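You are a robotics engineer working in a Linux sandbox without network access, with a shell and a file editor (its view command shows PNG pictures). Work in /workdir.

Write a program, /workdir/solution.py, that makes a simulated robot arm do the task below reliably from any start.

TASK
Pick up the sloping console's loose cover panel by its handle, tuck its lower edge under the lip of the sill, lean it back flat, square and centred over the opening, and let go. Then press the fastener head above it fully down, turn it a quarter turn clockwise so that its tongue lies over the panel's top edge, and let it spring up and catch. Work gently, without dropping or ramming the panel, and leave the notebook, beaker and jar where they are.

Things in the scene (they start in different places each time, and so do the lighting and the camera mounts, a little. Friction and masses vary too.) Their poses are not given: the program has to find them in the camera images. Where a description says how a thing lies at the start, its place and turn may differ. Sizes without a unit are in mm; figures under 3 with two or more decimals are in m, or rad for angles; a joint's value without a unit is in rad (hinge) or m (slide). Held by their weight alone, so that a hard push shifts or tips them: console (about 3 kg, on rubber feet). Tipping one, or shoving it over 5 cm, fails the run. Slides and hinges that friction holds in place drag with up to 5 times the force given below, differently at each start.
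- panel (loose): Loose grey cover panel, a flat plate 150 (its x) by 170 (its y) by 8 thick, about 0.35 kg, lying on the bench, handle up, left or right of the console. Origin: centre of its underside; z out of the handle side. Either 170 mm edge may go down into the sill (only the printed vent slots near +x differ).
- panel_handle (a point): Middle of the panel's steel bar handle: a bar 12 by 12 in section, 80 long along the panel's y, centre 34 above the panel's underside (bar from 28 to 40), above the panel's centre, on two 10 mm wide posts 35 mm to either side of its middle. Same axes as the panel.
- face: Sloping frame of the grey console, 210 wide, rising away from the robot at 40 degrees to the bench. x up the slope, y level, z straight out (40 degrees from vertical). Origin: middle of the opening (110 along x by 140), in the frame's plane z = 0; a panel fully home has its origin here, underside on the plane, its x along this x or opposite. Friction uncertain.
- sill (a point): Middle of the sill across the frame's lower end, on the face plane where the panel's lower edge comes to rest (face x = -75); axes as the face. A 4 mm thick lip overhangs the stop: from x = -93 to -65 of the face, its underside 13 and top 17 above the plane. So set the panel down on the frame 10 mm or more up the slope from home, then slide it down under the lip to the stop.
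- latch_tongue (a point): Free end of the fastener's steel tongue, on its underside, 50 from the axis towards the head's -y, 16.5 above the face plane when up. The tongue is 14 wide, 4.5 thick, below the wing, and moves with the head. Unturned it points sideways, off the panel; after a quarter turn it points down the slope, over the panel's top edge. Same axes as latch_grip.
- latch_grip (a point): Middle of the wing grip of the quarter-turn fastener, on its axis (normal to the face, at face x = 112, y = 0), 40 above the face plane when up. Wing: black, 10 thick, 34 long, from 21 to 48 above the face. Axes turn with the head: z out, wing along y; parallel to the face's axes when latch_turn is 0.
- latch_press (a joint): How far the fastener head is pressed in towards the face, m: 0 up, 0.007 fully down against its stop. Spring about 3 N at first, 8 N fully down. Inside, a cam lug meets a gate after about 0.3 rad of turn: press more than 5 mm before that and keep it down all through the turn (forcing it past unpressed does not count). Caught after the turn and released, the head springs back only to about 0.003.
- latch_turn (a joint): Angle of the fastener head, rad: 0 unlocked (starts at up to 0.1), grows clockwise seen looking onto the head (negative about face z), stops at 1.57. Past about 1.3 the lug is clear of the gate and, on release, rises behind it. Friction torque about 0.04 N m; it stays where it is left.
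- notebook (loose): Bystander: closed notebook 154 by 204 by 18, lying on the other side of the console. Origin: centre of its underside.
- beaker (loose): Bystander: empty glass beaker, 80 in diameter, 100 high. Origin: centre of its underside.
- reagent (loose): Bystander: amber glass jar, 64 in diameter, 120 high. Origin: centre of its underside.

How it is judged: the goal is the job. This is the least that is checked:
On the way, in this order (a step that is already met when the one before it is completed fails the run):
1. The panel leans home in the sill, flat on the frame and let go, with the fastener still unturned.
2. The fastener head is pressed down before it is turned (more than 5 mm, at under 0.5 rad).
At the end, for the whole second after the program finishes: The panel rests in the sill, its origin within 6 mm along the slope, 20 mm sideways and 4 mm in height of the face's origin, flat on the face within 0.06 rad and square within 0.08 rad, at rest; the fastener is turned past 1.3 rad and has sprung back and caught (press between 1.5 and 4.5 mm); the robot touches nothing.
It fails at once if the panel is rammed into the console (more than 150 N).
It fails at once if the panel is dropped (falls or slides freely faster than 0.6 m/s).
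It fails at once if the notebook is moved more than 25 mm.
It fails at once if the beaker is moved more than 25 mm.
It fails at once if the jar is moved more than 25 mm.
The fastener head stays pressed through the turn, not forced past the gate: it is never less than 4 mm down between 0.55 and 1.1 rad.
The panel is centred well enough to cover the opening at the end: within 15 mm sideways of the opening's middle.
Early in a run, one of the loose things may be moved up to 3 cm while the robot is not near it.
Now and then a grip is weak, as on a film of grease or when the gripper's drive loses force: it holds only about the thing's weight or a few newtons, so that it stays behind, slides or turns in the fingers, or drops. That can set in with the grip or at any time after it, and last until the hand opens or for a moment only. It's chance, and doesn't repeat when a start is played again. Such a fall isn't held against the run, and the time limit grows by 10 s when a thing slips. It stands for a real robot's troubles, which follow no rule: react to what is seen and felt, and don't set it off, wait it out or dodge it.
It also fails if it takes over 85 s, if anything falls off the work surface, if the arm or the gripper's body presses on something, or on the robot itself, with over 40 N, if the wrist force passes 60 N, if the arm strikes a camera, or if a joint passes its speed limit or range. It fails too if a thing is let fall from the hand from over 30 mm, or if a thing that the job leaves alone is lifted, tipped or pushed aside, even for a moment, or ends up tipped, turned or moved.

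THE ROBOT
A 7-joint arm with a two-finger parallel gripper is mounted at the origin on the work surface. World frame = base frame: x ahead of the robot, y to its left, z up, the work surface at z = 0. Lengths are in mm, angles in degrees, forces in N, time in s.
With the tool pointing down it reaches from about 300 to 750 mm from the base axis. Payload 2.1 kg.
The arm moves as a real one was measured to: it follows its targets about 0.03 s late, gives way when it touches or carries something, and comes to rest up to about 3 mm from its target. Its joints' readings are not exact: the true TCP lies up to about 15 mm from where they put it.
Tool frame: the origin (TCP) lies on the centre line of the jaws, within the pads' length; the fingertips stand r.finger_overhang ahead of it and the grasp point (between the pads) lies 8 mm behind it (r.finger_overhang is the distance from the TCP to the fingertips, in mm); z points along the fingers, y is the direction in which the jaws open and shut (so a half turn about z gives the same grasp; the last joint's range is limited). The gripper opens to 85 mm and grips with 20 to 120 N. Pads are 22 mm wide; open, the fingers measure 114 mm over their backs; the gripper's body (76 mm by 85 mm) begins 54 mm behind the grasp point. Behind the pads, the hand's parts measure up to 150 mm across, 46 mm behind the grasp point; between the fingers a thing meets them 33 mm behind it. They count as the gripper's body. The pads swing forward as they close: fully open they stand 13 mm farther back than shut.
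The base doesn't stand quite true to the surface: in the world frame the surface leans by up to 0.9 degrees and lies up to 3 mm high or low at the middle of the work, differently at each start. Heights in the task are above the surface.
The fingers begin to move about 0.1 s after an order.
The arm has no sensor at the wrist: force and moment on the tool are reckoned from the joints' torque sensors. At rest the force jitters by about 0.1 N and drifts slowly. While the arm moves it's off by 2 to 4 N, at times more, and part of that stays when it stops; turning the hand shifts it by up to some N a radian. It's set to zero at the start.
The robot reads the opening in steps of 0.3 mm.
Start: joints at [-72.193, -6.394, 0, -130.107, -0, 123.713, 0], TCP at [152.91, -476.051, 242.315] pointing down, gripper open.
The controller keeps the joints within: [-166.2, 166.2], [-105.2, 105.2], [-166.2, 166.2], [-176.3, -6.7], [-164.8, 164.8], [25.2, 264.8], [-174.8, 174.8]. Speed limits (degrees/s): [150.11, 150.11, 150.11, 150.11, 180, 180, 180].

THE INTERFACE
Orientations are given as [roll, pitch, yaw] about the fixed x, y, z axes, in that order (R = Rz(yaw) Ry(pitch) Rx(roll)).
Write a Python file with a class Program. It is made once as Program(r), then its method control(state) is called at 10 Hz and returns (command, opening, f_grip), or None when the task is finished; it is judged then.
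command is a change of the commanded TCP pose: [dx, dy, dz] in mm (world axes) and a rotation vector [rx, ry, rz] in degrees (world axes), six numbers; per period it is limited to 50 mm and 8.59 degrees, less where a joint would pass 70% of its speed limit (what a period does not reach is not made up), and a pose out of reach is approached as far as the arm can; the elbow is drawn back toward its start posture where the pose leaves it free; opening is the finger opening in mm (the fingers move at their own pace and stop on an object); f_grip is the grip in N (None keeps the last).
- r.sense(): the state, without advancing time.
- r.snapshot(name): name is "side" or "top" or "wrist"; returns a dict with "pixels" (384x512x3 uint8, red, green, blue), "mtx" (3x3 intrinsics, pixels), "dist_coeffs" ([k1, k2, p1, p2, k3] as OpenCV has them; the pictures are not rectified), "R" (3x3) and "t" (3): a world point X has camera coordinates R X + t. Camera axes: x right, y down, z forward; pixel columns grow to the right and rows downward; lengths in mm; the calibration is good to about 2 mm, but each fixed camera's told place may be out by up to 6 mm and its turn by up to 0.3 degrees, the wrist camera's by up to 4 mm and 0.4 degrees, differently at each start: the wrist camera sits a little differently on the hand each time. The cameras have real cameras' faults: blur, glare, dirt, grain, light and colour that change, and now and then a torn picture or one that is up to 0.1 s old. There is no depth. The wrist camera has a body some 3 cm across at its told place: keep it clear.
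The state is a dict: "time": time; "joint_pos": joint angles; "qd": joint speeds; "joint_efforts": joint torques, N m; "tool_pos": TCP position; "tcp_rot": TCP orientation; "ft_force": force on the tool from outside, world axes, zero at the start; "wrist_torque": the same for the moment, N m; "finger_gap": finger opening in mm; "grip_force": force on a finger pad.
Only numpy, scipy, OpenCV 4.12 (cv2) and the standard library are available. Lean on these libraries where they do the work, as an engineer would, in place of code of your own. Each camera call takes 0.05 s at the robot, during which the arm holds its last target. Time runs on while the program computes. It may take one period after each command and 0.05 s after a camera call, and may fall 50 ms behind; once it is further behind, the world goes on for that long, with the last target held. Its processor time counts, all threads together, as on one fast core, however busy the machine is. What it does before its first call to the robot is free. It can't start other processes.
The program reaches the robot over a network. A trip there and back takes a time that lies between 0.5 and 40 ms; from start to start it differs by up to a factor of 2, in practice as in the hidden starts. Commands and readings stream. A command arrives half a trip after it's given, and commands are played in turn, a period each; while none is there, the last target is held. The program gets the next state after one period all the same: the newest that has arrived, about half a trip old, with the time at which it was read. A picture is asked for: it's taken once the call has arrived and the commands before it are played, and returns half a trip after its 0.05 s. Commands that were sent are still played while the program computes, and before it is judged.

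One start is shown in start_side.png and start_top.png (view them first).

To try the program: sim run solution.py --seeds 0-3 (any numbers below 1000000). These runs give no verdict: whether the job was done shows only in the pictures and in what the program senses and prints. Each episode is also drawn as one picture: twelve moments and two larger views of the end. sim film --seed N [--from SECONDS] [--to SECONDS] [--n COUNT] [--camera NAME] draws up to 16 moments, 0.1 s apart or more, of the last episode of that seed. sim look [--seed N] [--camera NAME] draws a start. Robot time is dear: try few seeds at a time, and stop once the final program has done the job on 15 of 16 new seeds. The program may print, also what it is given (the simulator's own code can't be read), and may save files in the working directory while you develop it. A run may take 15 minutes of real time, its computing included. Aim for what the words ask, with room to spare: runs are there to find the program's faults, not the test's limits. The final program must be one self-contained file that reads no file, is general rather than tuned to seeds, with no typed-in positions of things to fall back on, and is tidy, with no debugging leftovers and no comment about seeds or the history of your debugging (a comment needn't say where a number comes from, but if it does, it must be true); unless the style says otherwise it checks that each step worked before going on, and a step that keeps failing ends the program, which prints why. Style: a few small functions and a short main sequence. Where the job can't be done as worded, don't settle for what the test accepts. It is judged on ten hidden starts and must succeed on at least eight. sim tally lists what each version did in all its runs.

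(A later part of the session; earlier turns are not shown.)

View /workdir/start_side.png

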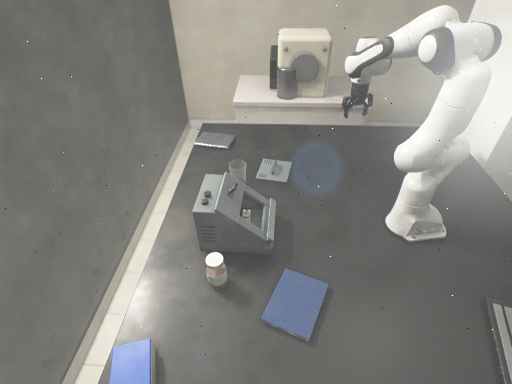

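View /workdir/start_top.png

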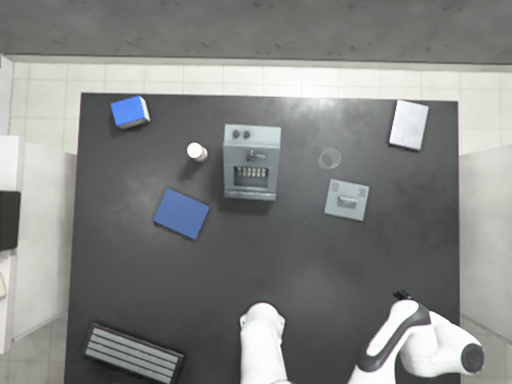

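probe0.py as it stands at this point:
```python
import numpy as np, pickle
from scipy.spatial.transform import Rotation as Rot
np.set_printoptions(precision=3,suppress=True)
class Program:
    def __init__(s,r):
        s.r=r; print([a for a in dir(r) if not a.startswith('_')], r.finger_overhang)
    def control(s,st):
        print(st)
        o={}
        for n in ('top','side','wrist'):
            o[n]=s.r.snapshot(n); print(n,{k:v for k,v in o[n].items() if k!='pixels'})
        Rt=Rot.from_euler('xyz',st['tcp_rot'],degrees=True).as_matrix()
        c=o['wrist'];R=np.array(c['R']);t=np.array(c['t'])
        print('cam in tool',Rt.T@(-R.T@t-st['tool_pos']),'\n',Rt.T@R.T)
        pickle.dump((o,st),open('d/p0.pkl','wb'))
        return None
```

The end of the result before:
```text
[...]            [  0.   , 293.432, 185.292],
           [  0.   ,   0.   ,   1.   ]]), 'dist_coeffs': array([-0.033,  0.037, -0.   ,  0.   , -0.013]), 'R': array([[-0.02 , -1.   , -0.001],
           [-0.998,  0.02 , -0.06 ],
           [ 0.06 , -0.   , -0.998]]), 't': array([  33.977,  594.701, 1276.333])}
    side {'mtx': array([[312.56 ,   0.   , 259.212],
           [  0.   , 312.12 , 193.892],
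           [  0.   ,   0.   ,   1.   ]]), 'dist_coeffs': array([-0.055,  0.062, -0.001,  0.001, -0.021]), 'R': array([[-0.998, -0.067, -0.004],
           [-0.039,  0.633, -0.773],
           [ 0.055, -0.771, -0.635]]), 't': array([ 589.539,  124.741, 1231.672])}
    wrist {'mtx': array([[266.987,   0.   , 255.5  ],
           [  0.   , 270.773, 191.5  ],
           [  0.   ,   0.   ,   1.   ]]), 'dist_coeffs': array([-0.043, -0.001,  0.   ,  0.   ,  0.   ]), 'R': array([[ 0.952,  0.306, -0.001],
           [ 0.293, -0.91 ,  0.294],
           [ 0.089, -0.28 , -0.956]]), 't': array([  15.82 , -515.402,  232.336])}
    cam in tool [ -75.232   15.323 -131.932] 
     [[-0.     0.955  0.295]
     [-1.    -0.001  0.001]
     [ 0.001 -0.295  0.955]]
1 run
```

```bash
cd /workdir; cat > t.py <<'E'
import pickle,cv2,numpy as np
o,st=pickle.load(open('d/p0.pkl','rb'))
def bp(c,uv,z):
    x=cv2.undistortPoints(np.array([[uv]],float),c['mtx'],c['dist_coeffs'])[0,0]
    d=c['R'].T@np.r_[x,1];C=-c['R'].T@c['t'];return C+d*(z-C[2])/d[2]
for uv,z in [((258,178),100),((353,207),8),((240,206),40),((288,196),40),((221,135),180),((273,124),180)]: print(bp(o['top'],uv,z))
a=cv2.resize(o['top']['pixels'][100:250,200:400,::-1],None,fx=5,fy=5,interpolation=cv2.INTER_CUBIC)
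b=cv2.resize(o['side']['pixels'][140:290,170:320,::-1],None,fx=5,fy=5,interpolation=cv2.INTER_CUBIC)
cv2.imwrite('m.png',np.hstack([a,b]))
E
python3 t.py
```

View /workdir/m.png

```text
[620.4060768  15.2511824 100.       ]
[ 490.66844996 -404.24209752    8.        ]
[505.80190291  95.12409069  40.        ]
[ 544.7628114  -113.30587965   40.        ]
[784.91391945 156.67370889 180.        ]
[824.32567153 -47.31490748 180.        ]
```

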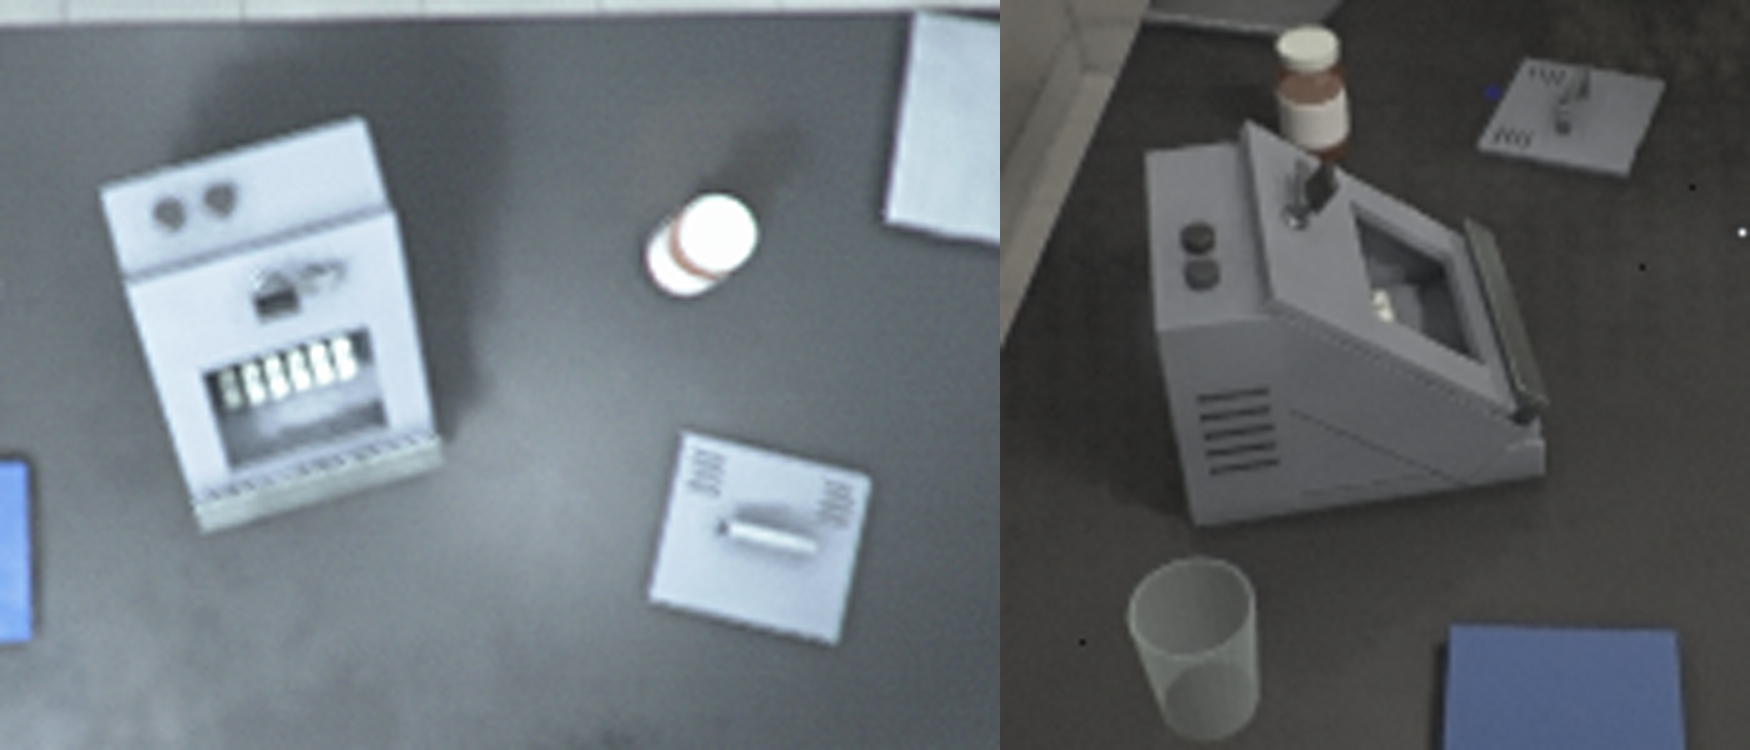

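```bash
cd /workdir; cat > probe1.py <<'E'
import numpy as np, pickle
from scipy.spatial.transform import Rotation as Rot
np.set_printoptions(precision=2,suppress=True,linewidth=200)
def pose(R,p):
    T=np.eye(4);T[:3,:3]=R;T[:3,3]=p;return T
def rot(a,d): return Rot.from_euler(a,d,degrees=True).as_matrix()
def tcp(st): return pose(rot('xyz',st['tcp_rot']),st['tool_pos'])
class Program:
    def __init__(s,r):
        s.r=r;s.g=s.main();s.open=85;s.cmd=None;s.out=[];s.log=[]
    def control(s,st):
        s.st=st; s.log.append((st,s.cmd))
        if s.cmd is None: s.cmd=tcp(st)
        T=next(s.g,None)
        if T is None: return None
        d=np.r_[T[:3,3]-s.cmd[:3,3],Rot.from_matrix(T[:3,:3]@s.cmd[:3,:3].T).as_rotvec(degrees=True)]
        s.cmd=T
        return d,s.open,40
    def move(s,T,v=250,w=55):
        A=s.cmd;dp=T[:3,3]-A[:3,3];rv=Rot.from_matrix(T[:3,:3]@A[:3,:3].T).as_rotvec()
        n=int(max(np.linalg.norm(dp)/v,np.degrees(np.linalg.norm(rv))/w)*15)+2
        for i in range(1,n+1):
            u=i/n;u=u*u*(3-2*u)
            yield pose(Rot.from_rotvec(rv*u).as_matrix()@A[:3,:3],A[:3,3]+dp*u)
        for i in range(5): yield T
    def snap(s,n='wrist'):
        c=s.r.snapshot(n);s.out.append((n,c,s.st));T=tcp(s.st)
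        print(n,round(s.st['time'],1),'err',T[:3,3]-s.cmd[:3,3],Rot.from_matrix(T[:3,:3]@s.cmd[:3,:3].T).as_rotvec(degrees=True),'q',s.st['joint_pos'],'F',s.st['ft_force'],'cam',T[:3,:3].T@(-c['R'].T@c['t']-T[:3,3]))
    def main(s):
        s.snap('top');s.snap('side');s.snap()
        yield from s.move(pose(rot('xyz',[180,0,0]),[490,-400,200]));s.snap()
        yield from s.move(pose(rot('xyz',[180,0,72]),[490,-400,120]));s.snap()
        yield from s.move(pose(rot('xyz',[180,0,72]),[490,-400,60]));s.snap()
        yield from s.move(pose(rot('xyz',[180,0,60]),[470,-350,280]))
        F=pose(rot('z',11)@rot('y',-40),[620,15,100])
        yield from s.move(pose(rot('xyz',[180,0,11]),[580,10,300]));s.snap()
        for p,y in [((0,0,190),0),((20,0,120),0),((20,0,120),45),((20,0,160),90),((20,0,100),90),((112,0,110),90),((112,0,110),0)]:
            yield from s.move(F@pose(rot('xyz',[180,0,y]),p));s.snap()
        s.open=0
        for i in range(12): yield s.cmd
        s.snap()
        pickle.dump((s.out,s.log),open('d/p1.pkl','wb'))
E
sim run probe1.py --seeds 1; cat > t.py <<'E'
import pickle,cv2,numpy as np
o,log=pickle.load(open('d/p1.pkl','rb'))
ims=[c['pixels'][:,:,::-1] for n,c,s in o[3:]]
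ims+= [ims[0]*0]*(12-len(ims))
cv2.imwrite('m.png',np.vstack([np.hstack(ims[i:i+3]) for i in range(0,12,3)]))
E
python3 t.py
```

View /workdir/m.png

```text
seed 1: ran (26.75 s)
  peaks (forces smoothed over 0.04 s; joint_speed as a share of its limit): {'wrist_N': 2.04, 'joint_speed': 0.75}
  printed:
    top 0.0 err [0. 0. 0.] [0. 0. 0.] q [ -72.19   -6.41    0.   -130.21   -0.    123.74   -0.  ] F [0. 0. 0.] cam [ -363.53  -499.28 -1067.82]
    side 0.0 err [0. 0. 0.] [0. 0. 0.] q [ -72.19   -6.41    0.   -130.21   -0.    123.74   -0.  ] F [0. 0. 0.] cam [-1205.86  -779.03  -637.39]
    wrist 0.0 err [0. 0. 0.] [0. 0. 0.] q [ -72.19   -6.41    0.   -130.21   -0.    123.74   -0.  ] F [0. 0. 0.] cam [ -75.23   15.32 -131.93]
    wrist 2.9 err [ 0.27 -1.12 -0.67] [-0.19 -0.06 -0.1 ] q [ -48.08   18.48    9.7  -104.56   -3.78  122.9   -36.72] F [ 0.29  6.84 -0.9 ] cam [ -75.26   15.38 -131.91]
    wrist 5.6 err [ 0.23 -1.11 -0.35] [-0.03 -0.01 -0.1 ] q [ -47.21   24.69    8.56 -107.86   -4.84  132.23 -108.06] F [-2.2   8.51  2.28] cam [ -75.22   15.34 -131.89]
    wrist 6.7 err [ 0.47 -1.14  0.28] [-0.09 -0.11 -0.1 ] q [ -44.17   30.33    5.16 -108.65   -3.97  138.95 -108.62] F [-0.7   8.47  0.1 ] cam [ -75.21   15.32 -131.9 ]
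    wrist 11.6 err [ 0.02 -1.02 -0.35] [-0.05 -0.17 -0.1 ] q [  -9.98    4.28   11.2  -108.68   -0.96  113.05   -9.34] F [ 2.4   4.94 -0.13] cam [ -75.24   15.39 -131.93]
    wrist 13.4 err [ 0.64 -1.84 -0.07] [-0.19 -0.05 -0.11] q [  19.44  -21.46  -16.5  -161.4    36.66  180.56  -45.87] F [-0.68  5.74  2.78] cam [ -75.23   15.28 -131.9 ]
    wrist 14.6 err [-8.16 -1.53  6.44] [ 0.34 -0.03  0.1 ] q [  65.27  -13.24  -60.22 -153.37   37.14  188.44  -48.11] F [-2.38  6.66  1.19] cam [ -75.2    15.32 -131.94]
    wrist 16.6 err [-8.16 -1.1   7.23] [0.4  0.03 0.06] q [  60.7   -12.99  -61.83 -155.68    7.75  188.55  -68.55] F [-3.85  6.34  1.1 ] cam [ -75.23   15.33 -131.93]
    wrist 18.6 err [-7.58 -1.72  6.63] [ 0.15  0.17 -0.09] q [  34.13  -18.67  -39.55 -159.11   -7.53  182.78 -101.2 ] F [-5.01  5.86 -1.6 ] cam [ -75.22   15.32 -131.94]
    wrist 19.6 err [-13.41  -2.48  11.83] [ 0.3   0.38 -0.07] q [  72.18  -11.61  -74.4  -154.45    1.81  189.72 -108.5 ] F [-5.24  6.75 -1.67] cam [ -75.27   15.31 -131.94]
    wrist 20.9 err [-13.95  -1.83  12.08] [0.5  0.35 0.04] q [  67.83   -7.81  -65.98 -140.93   11.23  176.76 -112.32] F [-6.04  5.3  -0.95] cam [ -75.2    15.31 -131.92]
    wrist 24.1 err [-14.16  -2.42  12.05] [ 0.36 -0.27 -0.12] q [  31.43   -3.25  -26.42 -139.13   38.31  175.33  -43.41] F [-0.26  5.45  1.66] cam [ -75.23   15.32 -131.93]
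    wrist 25.4 err [-14.14  -2.43  12.04] [ 0.34 -0.26 -0.13] q [  24.56   -3.04  -19.45 -138.94   39.75  175.06  -44.49] F [-0.35  6.24  2.11] cam [ -75.23   15.32 -131.93]
seed 1 drawn, picture: /workdir/pics/film_2_1.png
1 run
```

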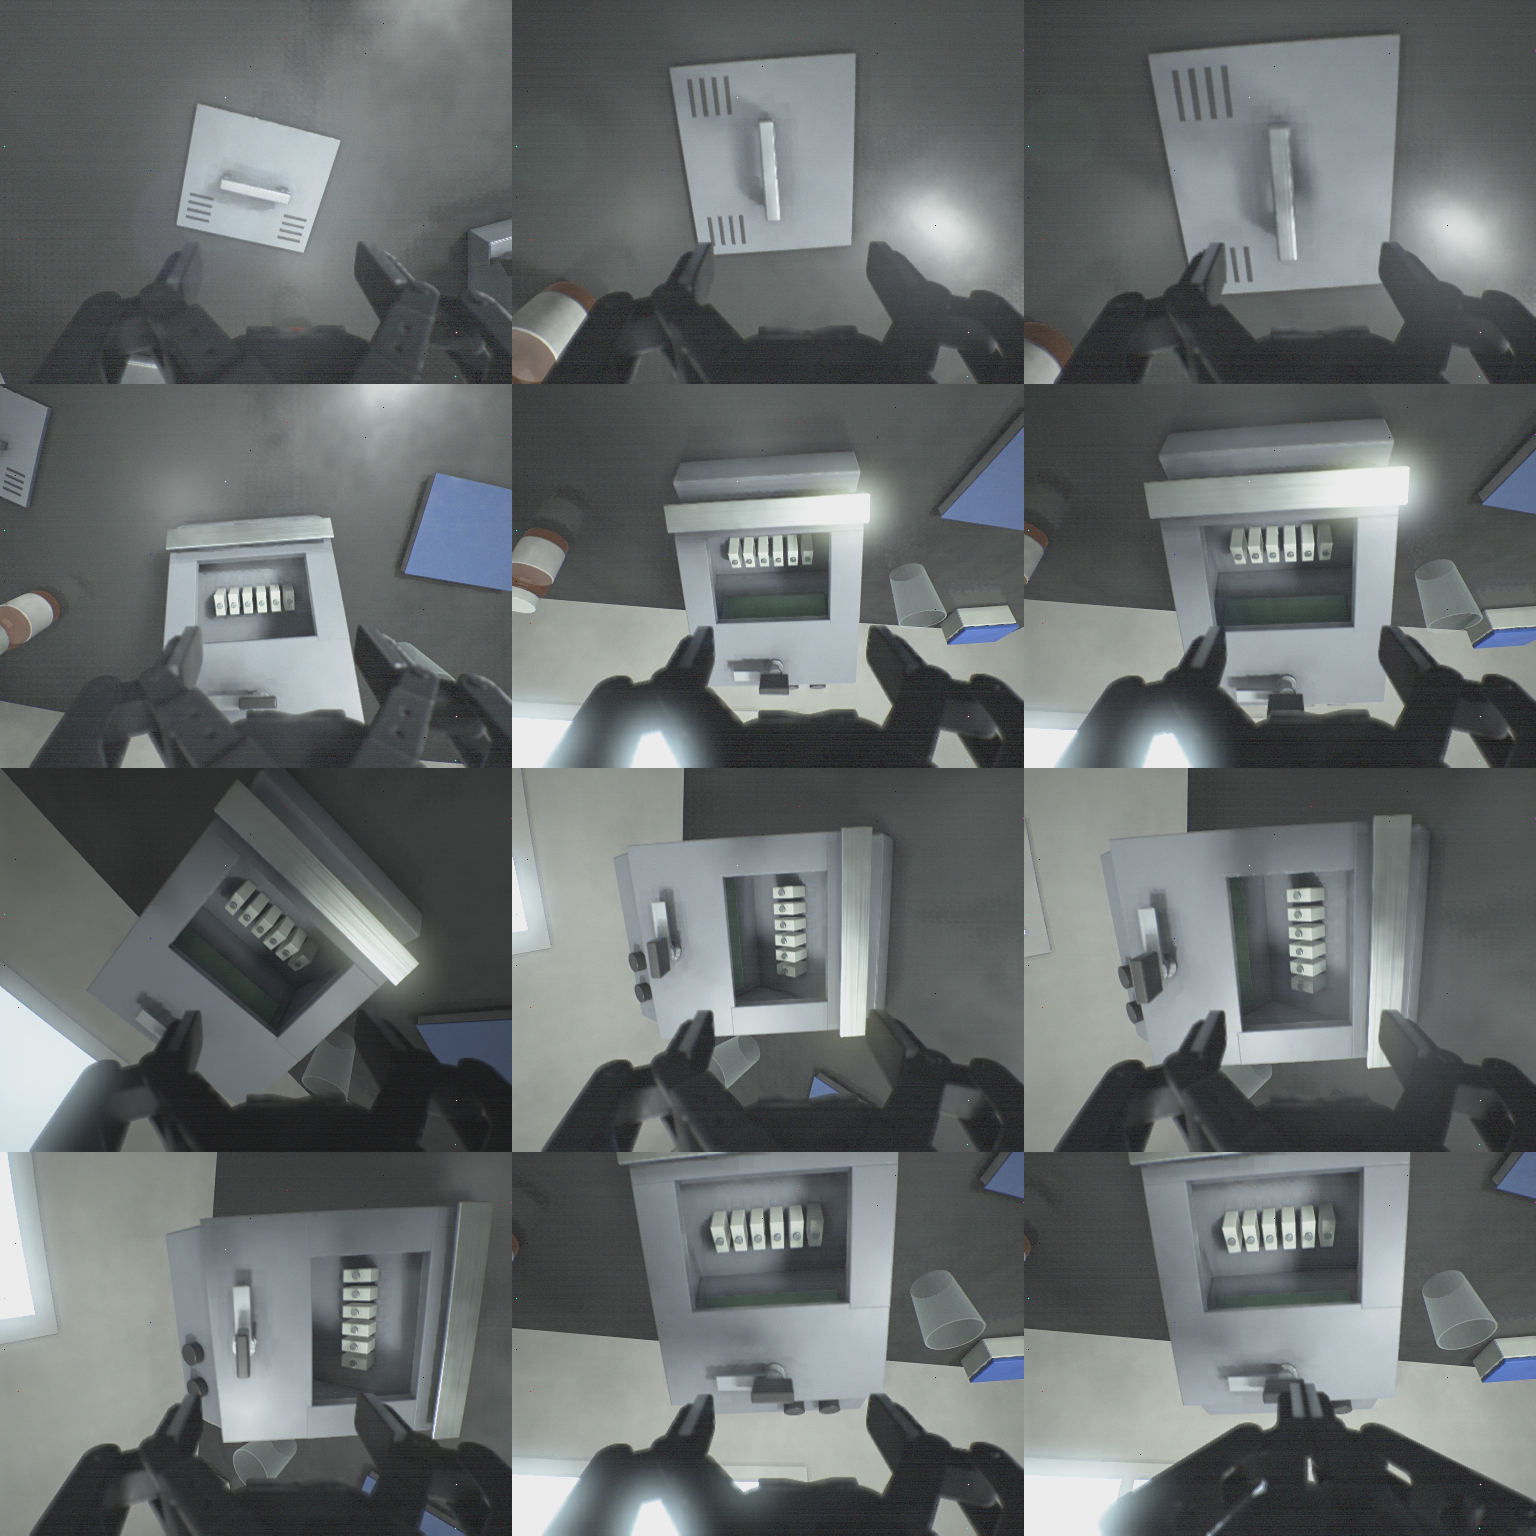

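```bash
cd /workdir; cat > t.py <<'E'
import pickle,cv2,numpy as np
o,log=pickle.load(open('d/p1.pkl','rb'))
def z(i,x,y): return cv2.resize(o[i][1]['pixels'][y-60:y+60,x-60:x+60,::-1],None,fx=5,fy=5,interpolation=cv2.INTER_CUBIC)
cv2.imwrite('m.png',np.vstack([np.hstack([z(11,130,190),z(12,240,180),z(13,245,230)]),np.hstack([z(7,250,290),z(14,275,240),z(10,150,175)])]))
E
python3 t.py
cat > probe0.py <<'E'
import numpy as np, pickle, time
class Program:
    def __init__(s,r): s.r=r
    def control(s,st):
        o={n:[s.r.snapshot(n) for i in range(3)] for n in ('top','side')}
        k='%d'%(time.time()*1000)+'_%d'%o['top'][0]['t'][0]
        pickle.dump(o,open(f'd/start_{k}.pkl','wb'));print(k,s.r.sense()['time'])
E
sim run probe0.py --seeds 0-19 | grep -v -e peaks -e printed | paste - - 
```

View /workdir/m.png

```text
seed 0: ran (1.71 s)	    1799216731641_11 0.4
seed 1: ran (1.73 s)	    1799216729937_33 0.425
seed 2: ran (1.69 s)	    1799216730509_-3 0.3833
seed 3: ran (1.7 s)	    1799216729720_20 0.3917
seed 4: ran (1.75 s)	    1799216736458_21 0.4417
seed 5: ran (1.7 s)	    1799216736207_18 0.3917
seed 6: ran (1.72 s)	    1799216736999_-3 0.4167
seed 7: ran (1.77 s)	    1799216741314_15 0.4583
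seed 8: ran (1.73 s)	    1799216747524_-16 0.425
seed 9: ran (1.69 s)	    1799216747788_30 0.3833
seed 10: ran (1.68 s)	    1799216749740_-10 0.375
seed 11: ran (1.77 s, 0.07 s of it while the program computed)	    1799216759009_34 0.4583
seed 12: ran (1.77 s, 0.07 s of it while the program computed)	    1799216768380_6 0.4667
seed 13: ran (1.75 s)	    1799216765707_26 0.4417
seed 14: ran (1.7 s)	    1799216772447_-2 0.3917
seed 15: ran (1.69 s)	    1799216776788_24 0.3833
seed 16: ran (1.7 s)	    1799216781124_40 0.3917
seed 17: ran (1.69 s)	    1799216784761_27 0.3833
seed 18: ran (1.69 s)	    1799216787461_19 0.3833
seed 19: ran (1.76 s)	    1799216793217_6 0.45
20 run
```

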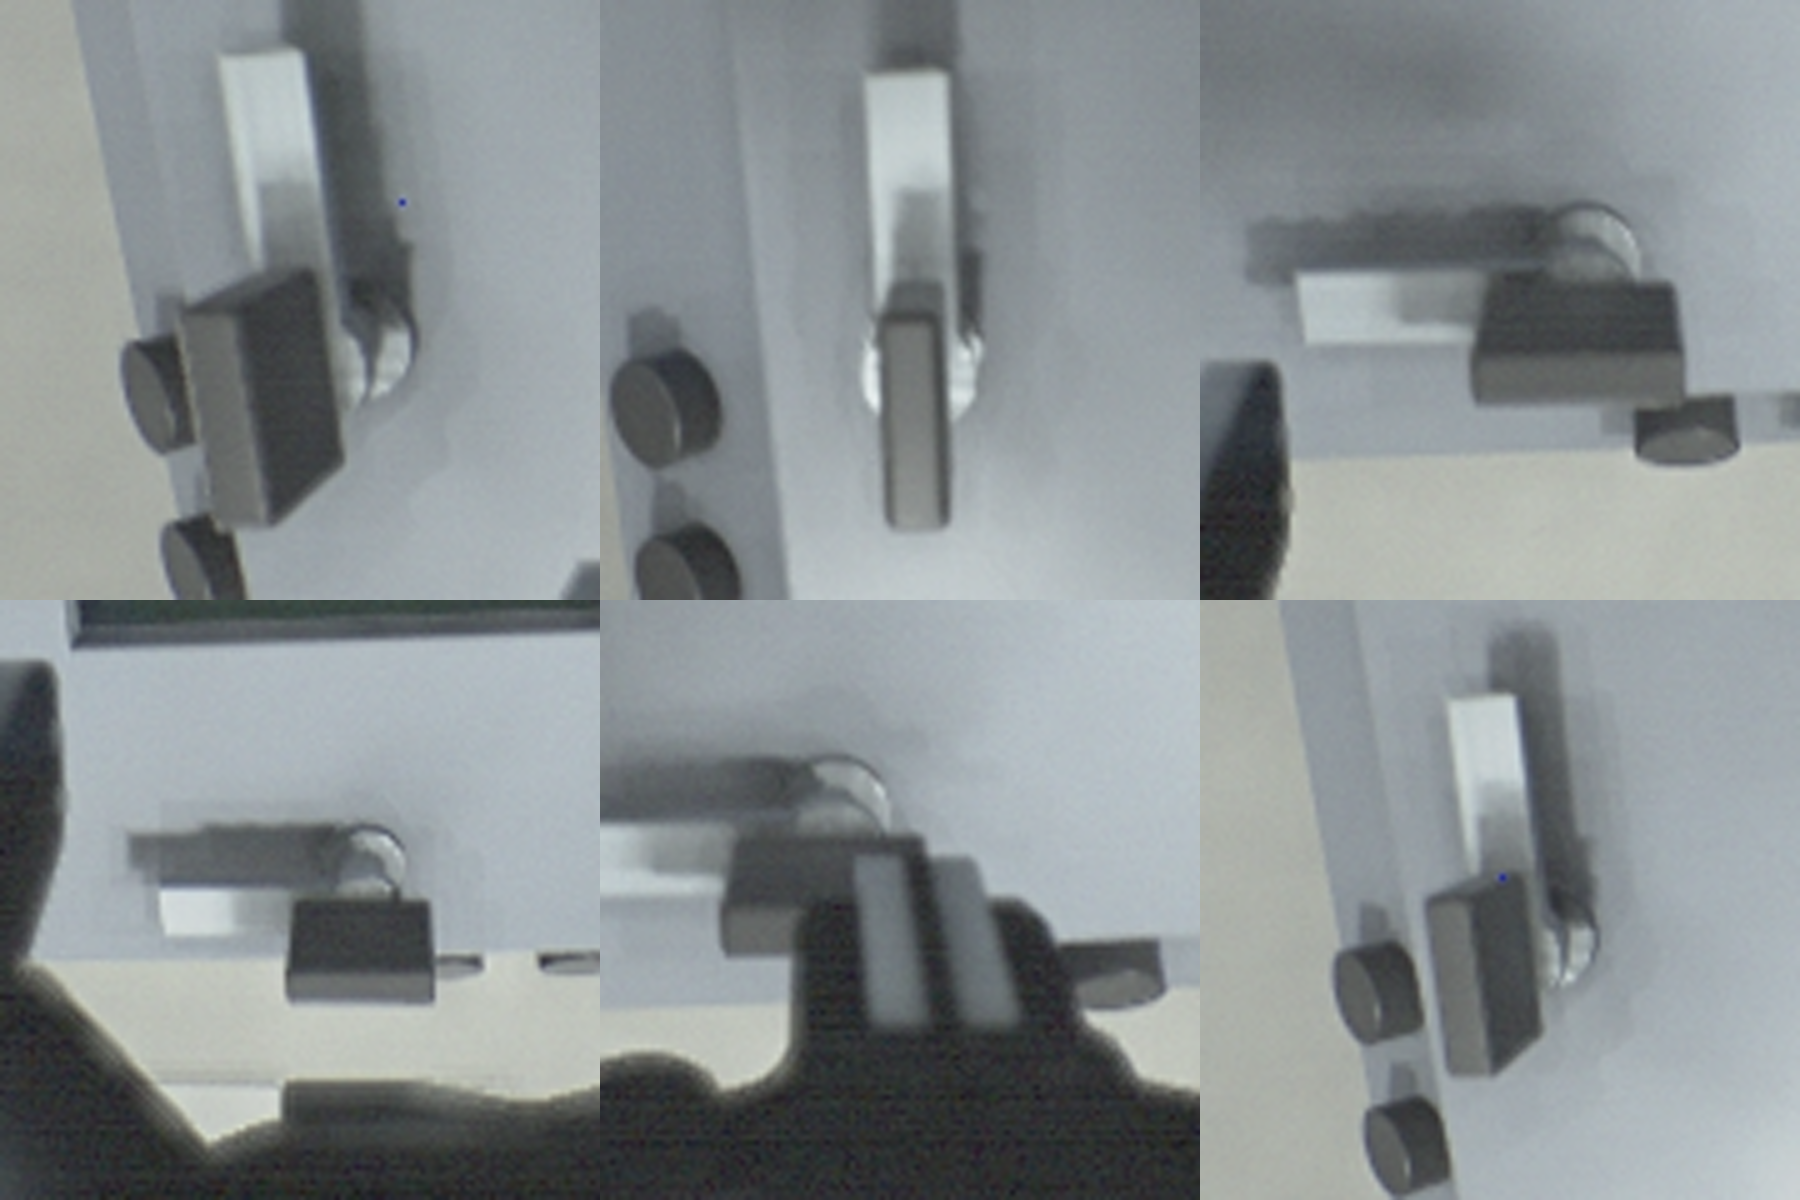

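```bash
cd /workdir; cat > t.py <<'E'
import pickle,cv2,numpy as np
from scipy.spatial.transform import Rotation as Rot
np.set_printoptions(precision=1,suppress=True)
o,log=pickle.load(open('d/p1.pkl','rb'))
c=o[11][1]
P=np.array([[55,-70,0],[55,70,0],[-55,70,0],[-55,-70,0],[107,-17,48],[117,17,48.]])
uv=np.array([[202,109],[216,262],[328,256],[331,104],[70+238/5,130+312/5],[70+215/5,130+527/5]],float)
ok,rv,tv=cv2.solvePnP(P,uv,c['mtx'],c['dist_coeffs'],flags=cv2.SOLVEPNP_SQPNP)
R=cv2.Rodrigues(rv)[0];t=tv.ravel()
Rw=c['R'].T@R;tw=c['R'].T@(t-c['t']);print(tw,Rot.from_matrix(Rw).as_euler('xyz',degrees=True))
ims=[]
for i,z in [(11,0),(11,17),(7,0),(7,17),(6,0),(1,0)]:
    c=o[i][1]
    X,Y=np.meshgrid(np.arange(200,-160,-.5),np.arange(140,-140,-.5),indexing='ij')
    W=np.c_[X.ravel(),Y.ravel(),0*X.ravel()+z]@Rw.T+tw
    u=cv2.projectPoints(W,cv2.Rodrigues(c['R'])[0],c['t'],c['mtx'],c['dist_coeffs'])[0].reshape(*X.shape,2).astype('f4')
    im=cv2.remap(c['pixels'][:,:,::-1],u,None,cv2.INTER_CUBIC)
    for x in range(-150,200,25):
        cv2.line(im,(0,(200-x)*2),(60,(200-x)*2),(0,0,255));cv2.putText(im,str(x),(0,(200-x)*2),0,.4,(0,255,255))
    for y in (-105,-70,70,105): cv2.line(im,((140-y)*2,0),((140-y)*2,720),(0,0,255))
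    ims.append(im)
cv2.imwrite('m.png',np.vstack([np.hstack(ims[:3]),np.hstack(ims[3:])]))
E
python3 t.py
```

View /workdir/m.png

```text
[622.5   8.4 130.4] [ -0.4 -40.8  14. ]
```

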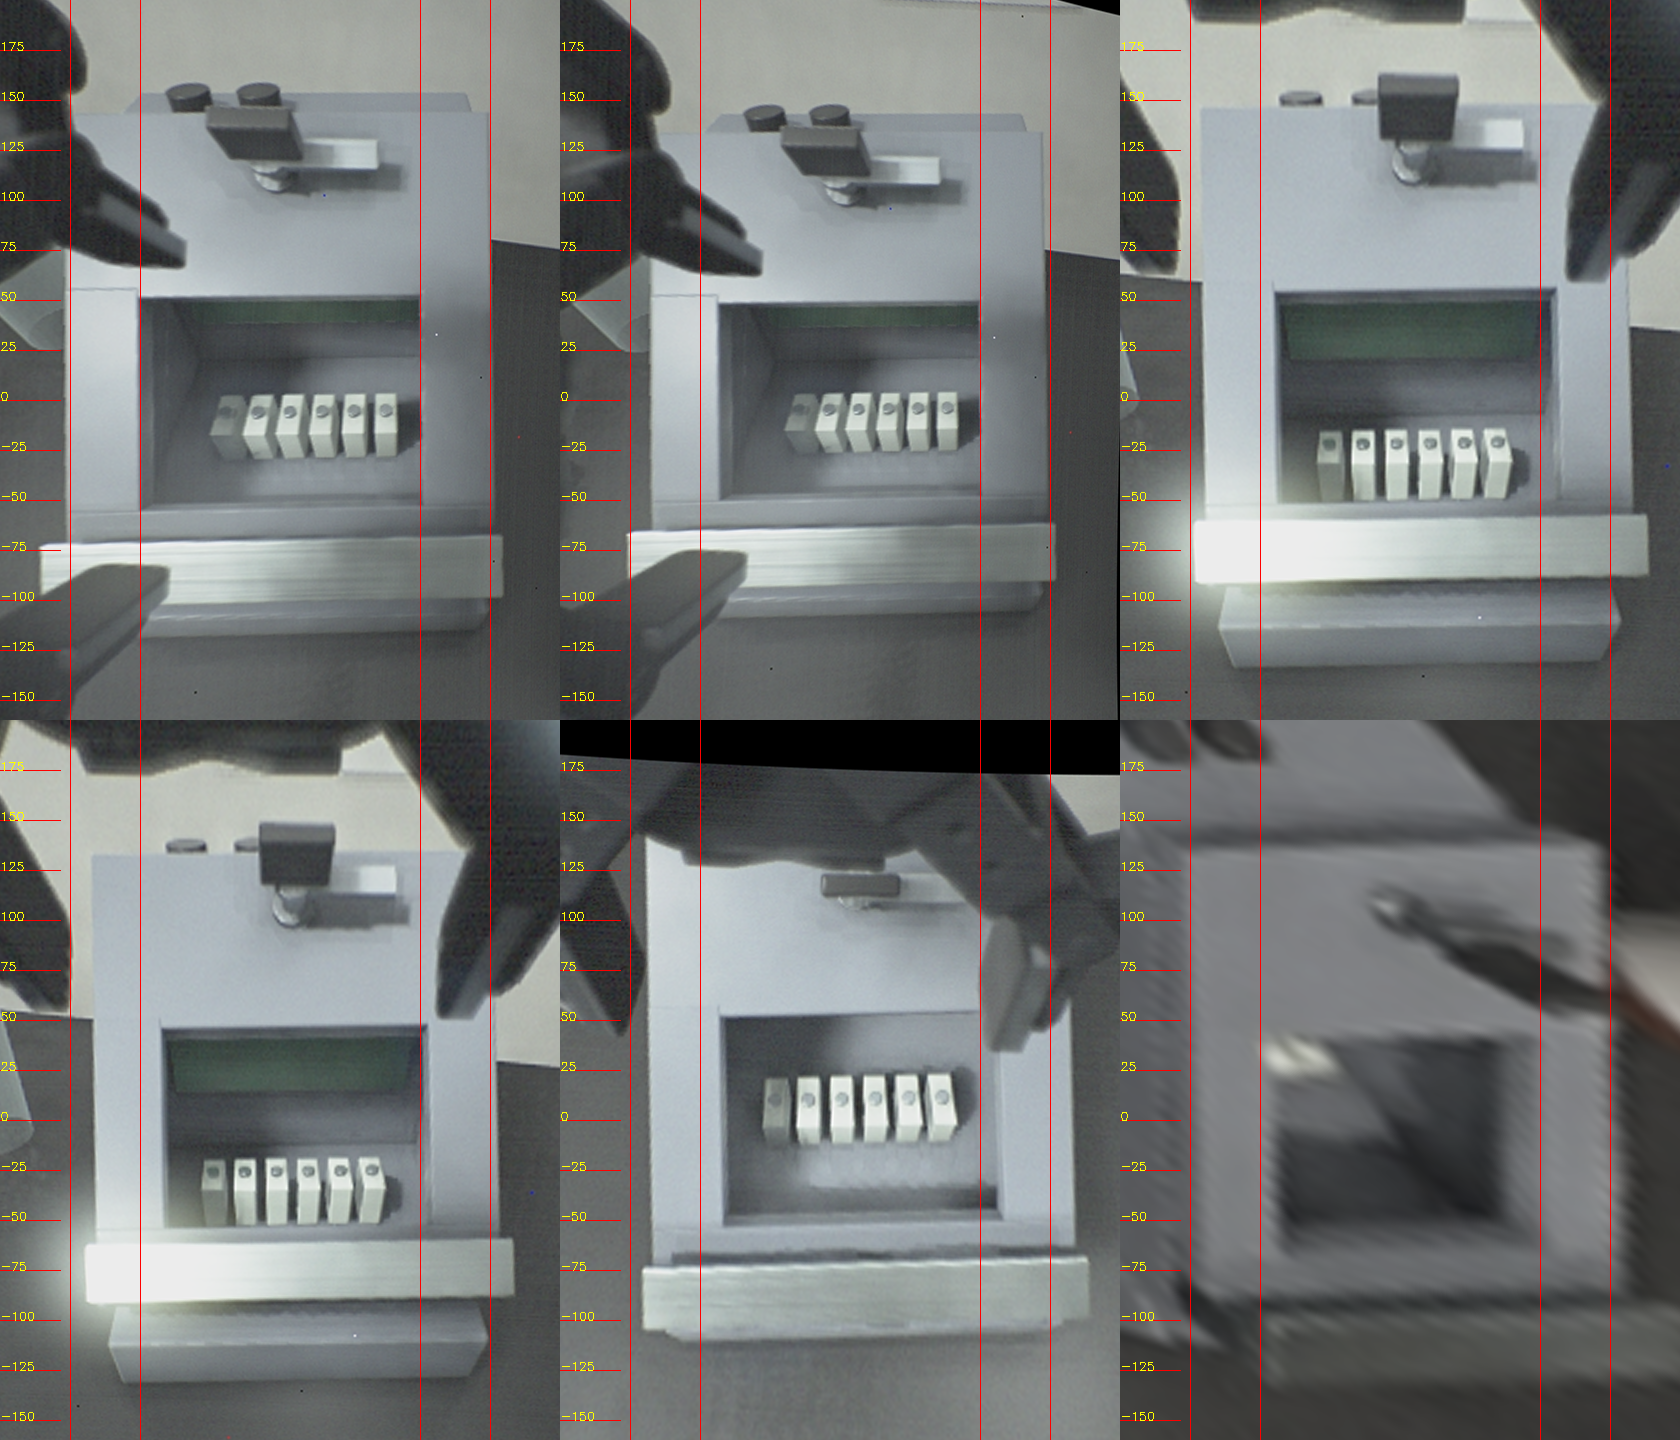

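```bash
cd /workdir; cat > vis.py <<'E'
import cv2
import numpy as np
from scipy.optimize import least_squares
from scipy.spatial.transform import Rotation

cv2.setNumThreads(1)

# ---------------------------------------------------------------- geometry (mm, degrees)

SLOPE = 40.0
FACE_HEIGHT = 128.0                 # face origin above the bench; only starts the search
LATCH_X = 112.0


def pose(x=0.0, y=0.0, z=0.0, roll=0.0, pitch=0.0, yaw=0.0):
    T = np.eye(4)
    T[:3, :3] = Rotation.from_euler("xyz", [roll, pitch, yaw], degrees=True).as_matrix()
    T[:3, 3] = x, y, z
    return T


def twist(v):
    """Pose from a translation and a rotation vector."""
    T = np.eye(4)
    T[:3, :3] = Rotation.from_rotvec(v[3:], degrees=True).as_matrix()
    T[:3, 3] = v[:3]
    return T


def untwist(T):
    return np.r_[T[:3, 3], Rotation.from_matrix(T[:3, :3]).as_rotvec(degrees=True)]


def apply(T, points):
    return points @ T[:3, :3].T + T[:3, 3]


inv = np.linalg.inv
norm = np.linalg.norm


# ---------------------------------------------------------------- edge models

def outline(x0, x1, y0, y1, z, sign=0):
    """Edges of a rectangle; sign is +1 if it is brighter inside, -1 if darker, 0 if unknown."""
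    c = [(x0, y0, z), (x1, y0, z), (x1, y1, z), (x0, y1, z)]
    return [(c[i], c[(i + 1) % 4], sign) for i in range(4)]


def hidden(eye, points, boxes):
    """Which points are behind one of the boxes (x0, x1, y0, y1, z0, z1), seen from the eye."""
    boxes = np.array(boxes, float).reshape(-1, 1, 3, 2) + [0.3, -0.3]
    t = (boxes - eye[:, None]) / (points - eye + 1e-9)[:, :, None]
    enter, leave = t.min(3).max(2), t.max(3).min(2)
    return ((enter < leave) & (enter < 1) & (leave > 0)).any(0)


class Model:
    """Points along an object's edges, and boxes that can hide them."""

    def __init__(self, edges, boxes, spacing=5.0):
        points, along, signs = [], [], []
        for a, b, sign in edges:
            a, b = np.array(a, float), np.array(b, float)
            n = int(norm(b - a) / spacing)
            points += [a + (b - a) * (i + 0.5) / n for i in range(n)]
            along += [(b - a) / norm(b - a)] * n
            signs += [sign] * n
        self.points, self.along, self.signs = np.array(points), np.array(along), np.array(signs)
        self.boxes = boxes


def wing_edges():
    sides = [((x, y, 21), (x, y, 48), 0) for x in (-5, 5) for y in (-17, 17)]
    return outline(-5, 5, -17, 17, 48) + sides


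PLATE_EDGES = outline(-75, 75, -85, 85, 8, +1) + outline(-6, 6, -40, 40, 40)
VENT_EDGES = [edge for x in (33, 42, 51, 60) for y in (-60, 60)
              for edge in outline(x - 2, x + 2, y - 14, y + 14, 8, -1)]
PANEL_BOXES = [(-6, 6, -40, 40, 28, 40), (-5, 5, -40, -30, 8, 28), (-5, 5, 30, 40, 8, 28)]
PLATE = Model(PLATE_EDGES, PANEL_BOXES)
PANEL = Model(PLATE_EDGES + VENT_EDGES, PANEL_BOXES)

LIP_BOX = (-93, -65, -105, 105, 13, 17)
FRAME_EDGES = outline(-93, -65, -105, 105, 17) + outline(-65, 145, -105, 105, 0)[:3]
OPENING_EDGES = outline(-55, 55, -70, 70, 0, -1)
CONSOLE = Model(FRAME_EDGES + OPENING_EDGES, [LIP_BOX, (107, 117, -17, 17, 21, 48)])
LATCH = Model(wing_edges() + outline(-7, 7, -50, -17, 21)[:2] + outline(-7, 7, -50, -17, 21)[3:],
              [(-5, 5, -17, 17, 21, 48)], spacing=2.5)


def hand_boxes(gap):
    """Generous boxes round the gripper, in the tool frame."""
    a, tip = gap / 2 - 3, 15 - 13 * gap / 85
    return [(-15, 15, a, a + 22, -50, tip), (-15, 15, -a - 22, -a, -50, tip),
            (-24, 24, a, a + 45, -90, tip - 38), (-24, 24, -a - 45, -a, -90, tip - 38),
            (-42, 42, -80, 80, -120, -55)]


# ---------------------------------------------------------------- vision

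class View:
    """Log brightness of a picture, undistorted, with the camera's pose."""

    def __init__(self, shots, hand=None, gap=85.0):
        shot = shots[-1]
        grey = np.median([cv2.cvtColor(s["pixels"], cv2.COLOR_RGB2GRAY) for s in shots], axis=0)
        self.K = np.array(shot["mtx"], float)
        maps = cv2.initUndistortRectifyMap(self.K, np.array(shot["dist_coeffs"], float), None,
                                           self.K, grey.shape[::-1], cv2.CV_32FC1)
        self.image = cv2.remap(np.log(grey + 30).astype(np.float32), *maps, cv2.INTER_LINEAR,
                               borderMode=cv2.BORDER_REPLICATE)
        self.camera = np.eye(4)
        self.camera[:3, :3] = np.transpose(shot["R"])
        self.camera[:3, 3] = -self.camera[:3, :3] @ shot["t"]
        self.hand, self.gap = hand, gap

    def project(self, points):
        p = apply(inv(self.camera), points) @ self.K.T
        return p[..., :2] / p[..., 2:]

    def visible(self, model, T):
        eye, points = self.camera[:3, 3], apply(T, model.points)
        pixels = self.project(points)
        ok = ((pixels > 4) & (pixels < np.array(self.image.shape[::-1]) - 5)).all(1)
        ok &= ~hidden(apply(inv(T), eye), model.points, model.boxes)
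        if self.hand is not None:
            to_hand = inv(self.hand)
            ok &= ~hidden(apply(to_hand, eye), apply(to_hand, points), hand_boxes(self.gap))
        return ok


def edge_channels(d):
    """Directions of the vectors d with and without their sign, four channels."""
    x, y = d[..., 0], d[..., 1]
    return np.stack([x, y, x * x - y * y, 2 * x * y], axis=-1).astype(np.float32)


def search(view, model, plane, reach, yaws, cell, mount=np.eye(4), count=1):
    """Slide and turn a model (at mount) over a plane; the best (score, pose) matches.

    The picture is warped onto the plane and correlated with the model's edges as they
    would be seen at the plane's origin."""
    half = int(1.25 * norm(apply(mount, model.points)[:, :2], axis=1).max() / cell) + 2
    nx, ny = (int(r / cell) + half for r in reach)
    to_plane = np.array([[cell, 0, -nx * cell], [0, cell, -ny * cell], [0, 0, 0], [0, 0, 1]])
    H = view.K @ (inv(view.camera) @ plane)[:3] @ to_plane
    flat = cv2.warpPerspective(cv2.GaussianBlur(view.image, (0, 0), 0.8), H, (2 * nx + 1, 2 * ny + 1),
                               flags=cv2.INTER_LINEAR | cv2.WARP_INVERSE_MAP,
                               borderMode=cv2.BORDER_REPLICATE)
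    gradient = np.dstack([cv2.Sobel(flat, -1, 1, 0), cv2.Sobel(flat, -1, 0, 1)]) / 8
    size = norm(gradient, axis=2, keepdims=True) + 1e-6
    field = edge_channels(gradient / size) * size / (size + 0.03)
    field = cv2.GaussianBlur(field, (0, 0), 0.7)
    back, scores = inv(H), []
    for yaw in yaws:
        T = plane @ pose(yaw=yaw) @ mount
        ok = view.visible(model, T)
        a, b = (cv2.perspectiveTransform(view.project(apply(T, p))[None], back)[0][ok]
                for p in (model.points, model.points + model.along))
        normal = (b - a)[:, ::-1] * [-1, 1] / norm(b - a, axis=1, keepdims=True)
        signed = np.abs(model.signs[ok, None]) / 2
        weights = edge_channels(normal * (model.signs[ok, None] + 0.0 + (signed == 0)))
        weights *= np.hstack([signed, signed, 1 - signed, 1 - signed])
        cols, rows = np.clip(np.rint(a - [nx, ny]).astype(int) + half, 0, 2 * half).T
        template = np.zeros((2 * half + 1, 2 * half + 1, 4), np.float32)
        np.add.at(template, (rows, cols), weights / max(ok.sum(), 1))
        scores.append(cv2.matchTemplate(field, template, cv2.TM_CCORR))
    scores, matches = np.array(scores), []
    for _ in range(count):
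        k, row, col = np.unravel_index(scores.argmax(), scores.shape)
        found = pose((col + half - nx) * cell, (row + half - ny) * cell, yaw=yaws[k])
        matches.append((float(scores[k, row, col]), plane @ found @ mount))
        scores[:, max(row - 8, 0):row + 9, max(col - 8, 0):col + 9] = -1
    return matches


def find_edges(view, model, T, radius):
    """Look across each visible model edge for the picture's edge.

    Returns the model points that have one, the edge's pixels and normals, and how many looked."""
    ok = view.visible(model, T)
    points, signs = model.points[ok], model.signs[ok, None]
    pixels = view.project(apply(T, points))
    along = view.project(apply(T, points + model.along[ok])) - pixels
    along /= norm(along, axis=1, keepdims=True)
    normal = along[:, ::-1] * [1, -1]
    steps = np.arange(-radius - 1.5, radius + 1.6, 0.5)
    line = pixels[:, None] + steps[:, None] * normal[:, None]
    profile = np.mean([cv2.remap(view.image, (line + k * along[:, None]).astype(np.float32), None,
                                 cv2.INTER_LINEAR, borderMode=cv2.BORDER_REPLICATE)
                       for k in range(-2, 3)], axis=0)
    rise, steps = profile[:, 4:] - profile[:, :-4], steps[2:-2]
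    rise = np.where(signs == 0, np.abs(rise), np.maximum(rise * signs, -0.3 * rise * signs))
    left, mid, right = rise[:, :-2], rise[:, 1:-1], rise[:, 2:]
    merit = mid * (mid >= left) * (mid > right) * np.exp(-(steps[1:-1] / radius) ** 2)
    best = np.arange(len(points)), merit.argmax(1)
    shift = 0.25 * (left - right)[best] / np.minimum((left - 2 * mid + right)[best], -1e-6)
    pixels = pixels + (steps[1:-1][best[1]] + shift)[:, None] * normal
    keep = merit[best] > 0.025
    return points[keep], pixels[keep], normal[keep], ok.sum()


def fit(view, model, guess, slack=(20, 20, 20, 2, 2, 5), radii=(7, 4, 2.5, 2)):
    """Refine a pose on the picture's edges, held to the guess by slack (mm, degrees).

    Returns the pose and the share of visible edge points that agree with it."""
    v = np.zeros(6)
    for radius in radii:
        if view.visible(model, guess @ twist(v)).sum() < 20:
            return guess, 0.0
        points, pixels, normal, looked = find_edges(view, model, guess @ twist(v), radius)

        def misfit(v):
            gaps = ((view.project(apply(guess @ twist(v), points)) - pixels) * normal).sum(1)
            return np.r_[gaps, v / slack]

        def loss(z):
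            rho = np.array([np.log1p(z), 1 / (1 + z), np.zeros_like(z)])
            rho[:, -6:] = z[-6:], np.ones(6), np.zeros(6)
            return rho

        v = least_squares(misfit, v, loss=loss, f_scale=radius / 4, max_nfev=8).x
    return guess @ twist(v), (np.abs(misfit(v)[:-6]) < 0.8).sum() / looked
E
cat > dbg.py <<'E'
import cv2,numpy as np
from vis import *
np.set_printoptions(precision=2,suppress=True,linewidth=200)
def eul(T): return np.r_[T[:3,3],Rotation.from_matrix(T[:3,:3]).as_euler('xyz',degrees=True)]
def draw(view,items,s=2):
    im=np.clip(np.exp(view.image)-30,0,255).astype('u1')
    im=cv2.cvtColor(cv2.resize(im,None,fx=s,fy=s,interpolation=cv2.INTER_CUBIC),cv2.COLOR_GRAY2BGR)
    for k,(m,T) in enumerate(items):
        for p in view.project(apply(T,m.points[view.visible(m,T)])):
            cv2.circle(im,tuple(np.rint((p+.5)*s-.5).astype(int).tolist()),1,[(0,0,255),(0,255,0),(255,128,0)][k%3],-1 if s>1 else 0)
    return im
def sheet(ims,n,f='m.png'):
    ims=list(ims)+[ims[0]*0]*(-len(ims)%n)
    cv2.imwrite(f,np.vstack([np.hstack(ims[i:i+n]) for i in range(0,len(ims),n)]))
E
cat > t.py <<'E'
from dbg import *
import pickle,glob,time
ims=[]
for f in sorted(glob.glob('d/start_*')):
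    o=pickle.load(open(f,'rb'));t0=time.process_time()
    v=View(o['top'])
    c=search(v,CONSOLE,pose(600,0,FACE_HEIGHT),(160,220),np.arange(-30,31,3),4,pose(pitch=-SLOPE),count=2)
    p=search(v,PLATE,pose(500,0,0),(230,600),np.arange(-90,90,4),4,count=2)
    print(f[-8:-4],'%.2f %.2f'%(c[0][0],c[1][0]),eul(c[0][1]),'%.2f %.2f'%(p[0][0],p[1][0]),eul(p[0][1]),eul(p[1][1])[:2],'%.2f'%(time.process_time()-t0))
    ims.append(draw(v,[(CONSOLE,c[0][1]),(PLATE,p[0][1])],1)[90:270,90:430])
sheet(ims,4)
E
OMP_NUM_THREADS=1 python3 t.py
```

View /workdir/m.png

```text
0_20 0.52 0.32 [552. -16. 128.   0. -40.   3.] 0.69 0.39 [ 452. -356.    0.    0.    0.  -22.] [536.   8.] 4.82
7_33 0.61 0.34 [612.  12. 128.   0. -40.  15.] 0.69 0.40 [ 492. -400.    0.    0.    0.  -14.] [488. 340.] 4.58
9_-3 0.53 0.30 [568. -60. 128.   0. -40. -15.] 0.70 0.37 [ 468. -312.    0.    0.    0.  -34.] [564. -36.] 4.30
1_11 0.60 0.29 [588.   0. 128.   0. -40. -15.] 0.71 0.41 [ 552. -256.    0.    0.    0.   26.] [644. -56.] 4.45
7_18 0.60 0.31 [628.   0. 128.  -0. -40.  -6.] 0.48 0.38 [492. 388.   0.   0.   0. -38.] [620. -24.] 4.35
8_21 0.68 0.32 [608.   4. 128.   0. -40. -12.] 0.70 0.44 [ 512. -292.    0.    0.    0.  -18.] [524. 360.] 4.69
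9_-3 0.70 0.32 [612.  24. 128.  -0. -40.  -3.] 0.70 0.41 [520. 368.   0.   0.   0. -14.] [676.  -8.] 4.69
4_15 0.58 0.30 [628.  44. 128.   0. -40.  -9.] 0.71 0.43 [ 508. -304.    0.    0.    0.   26.] [432. 352.] 4.38
_-16 0.69 0.33 [624.  24. 128.  -0. -40.   9.] 0.72 0.46 [508. 356.   0.   0.   0.  -6.] [616.  48.] 4.31
8_30 0.50 0.31 [600. -36. 128.  -0. -40.   9.] 0.45 0.34 [536. 388.   0.   0.   0.  34.] [ 428. -356.] 4.28
_-10 0.68 0.32 [608. -80. 128.   0. -40. -12.] 0.69 0.44 [ 448. -300.    0.    0.    0.   14.] [ 664. -140.] 4.35
9_34 0.42 0.23 [552.  -4. 128.   0. -40. -15.] 0.58 0.30 [412. 416.   0.   0.   0.  -6.] [548.  24.] 3.98
7_26 0.49 0.31 [616.  52. 128.  -0. -40.  -6.] 0.70 0.35 [ 540. -256.    0.    0.    0.  -30.] [608.  28.] 4.04
80_6 0.51 0.31 [576.  12. 128.   0. -40. -12.] 0.63 0.43 [ 568. -328.    0.    0.    0.  -26.] [480. 308.] 3.99
7_-2 0.52 0.36 [596.  28. 128.   0. -40.  12.] 0.70 0.44 [540. 316.   0.   0.   0.  -2.] [588.  52.] 3.78
8_24 0.49 0.32 [596.  24. 128.   0. -40. -15.] 0.71 0.34 [500. 296.   0.   0.   0.  -6.] [604.  52.] 4.26
4_40 0.50 0.31 [572.  12. 128.  -0. -40.  -6.] 0.55 0.39 [ 472. -344.    0.    0.    0.   26.] [520. 296.] 3.90
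1_27 0.57 0.34 [576. -56. 128.  -0. -40.  -6.] 0.66 0.41 [440. 312.   0.   0.   0.   2.] [ 520. -396.] 3.98
1_19 0.57 0.28 [620.  16. 128.   0. -40. -12.] 0.62 0.43 [512. 364.   0.   0.   0.  10.] [ 456. -372.] 4.67
17_6 0.52 0.32 [636.  60. 128.   0. -40. -12.] 0.67 0.36 [464. 428.   0.   0.   0.   2.] [644.  96.] 4.53
```

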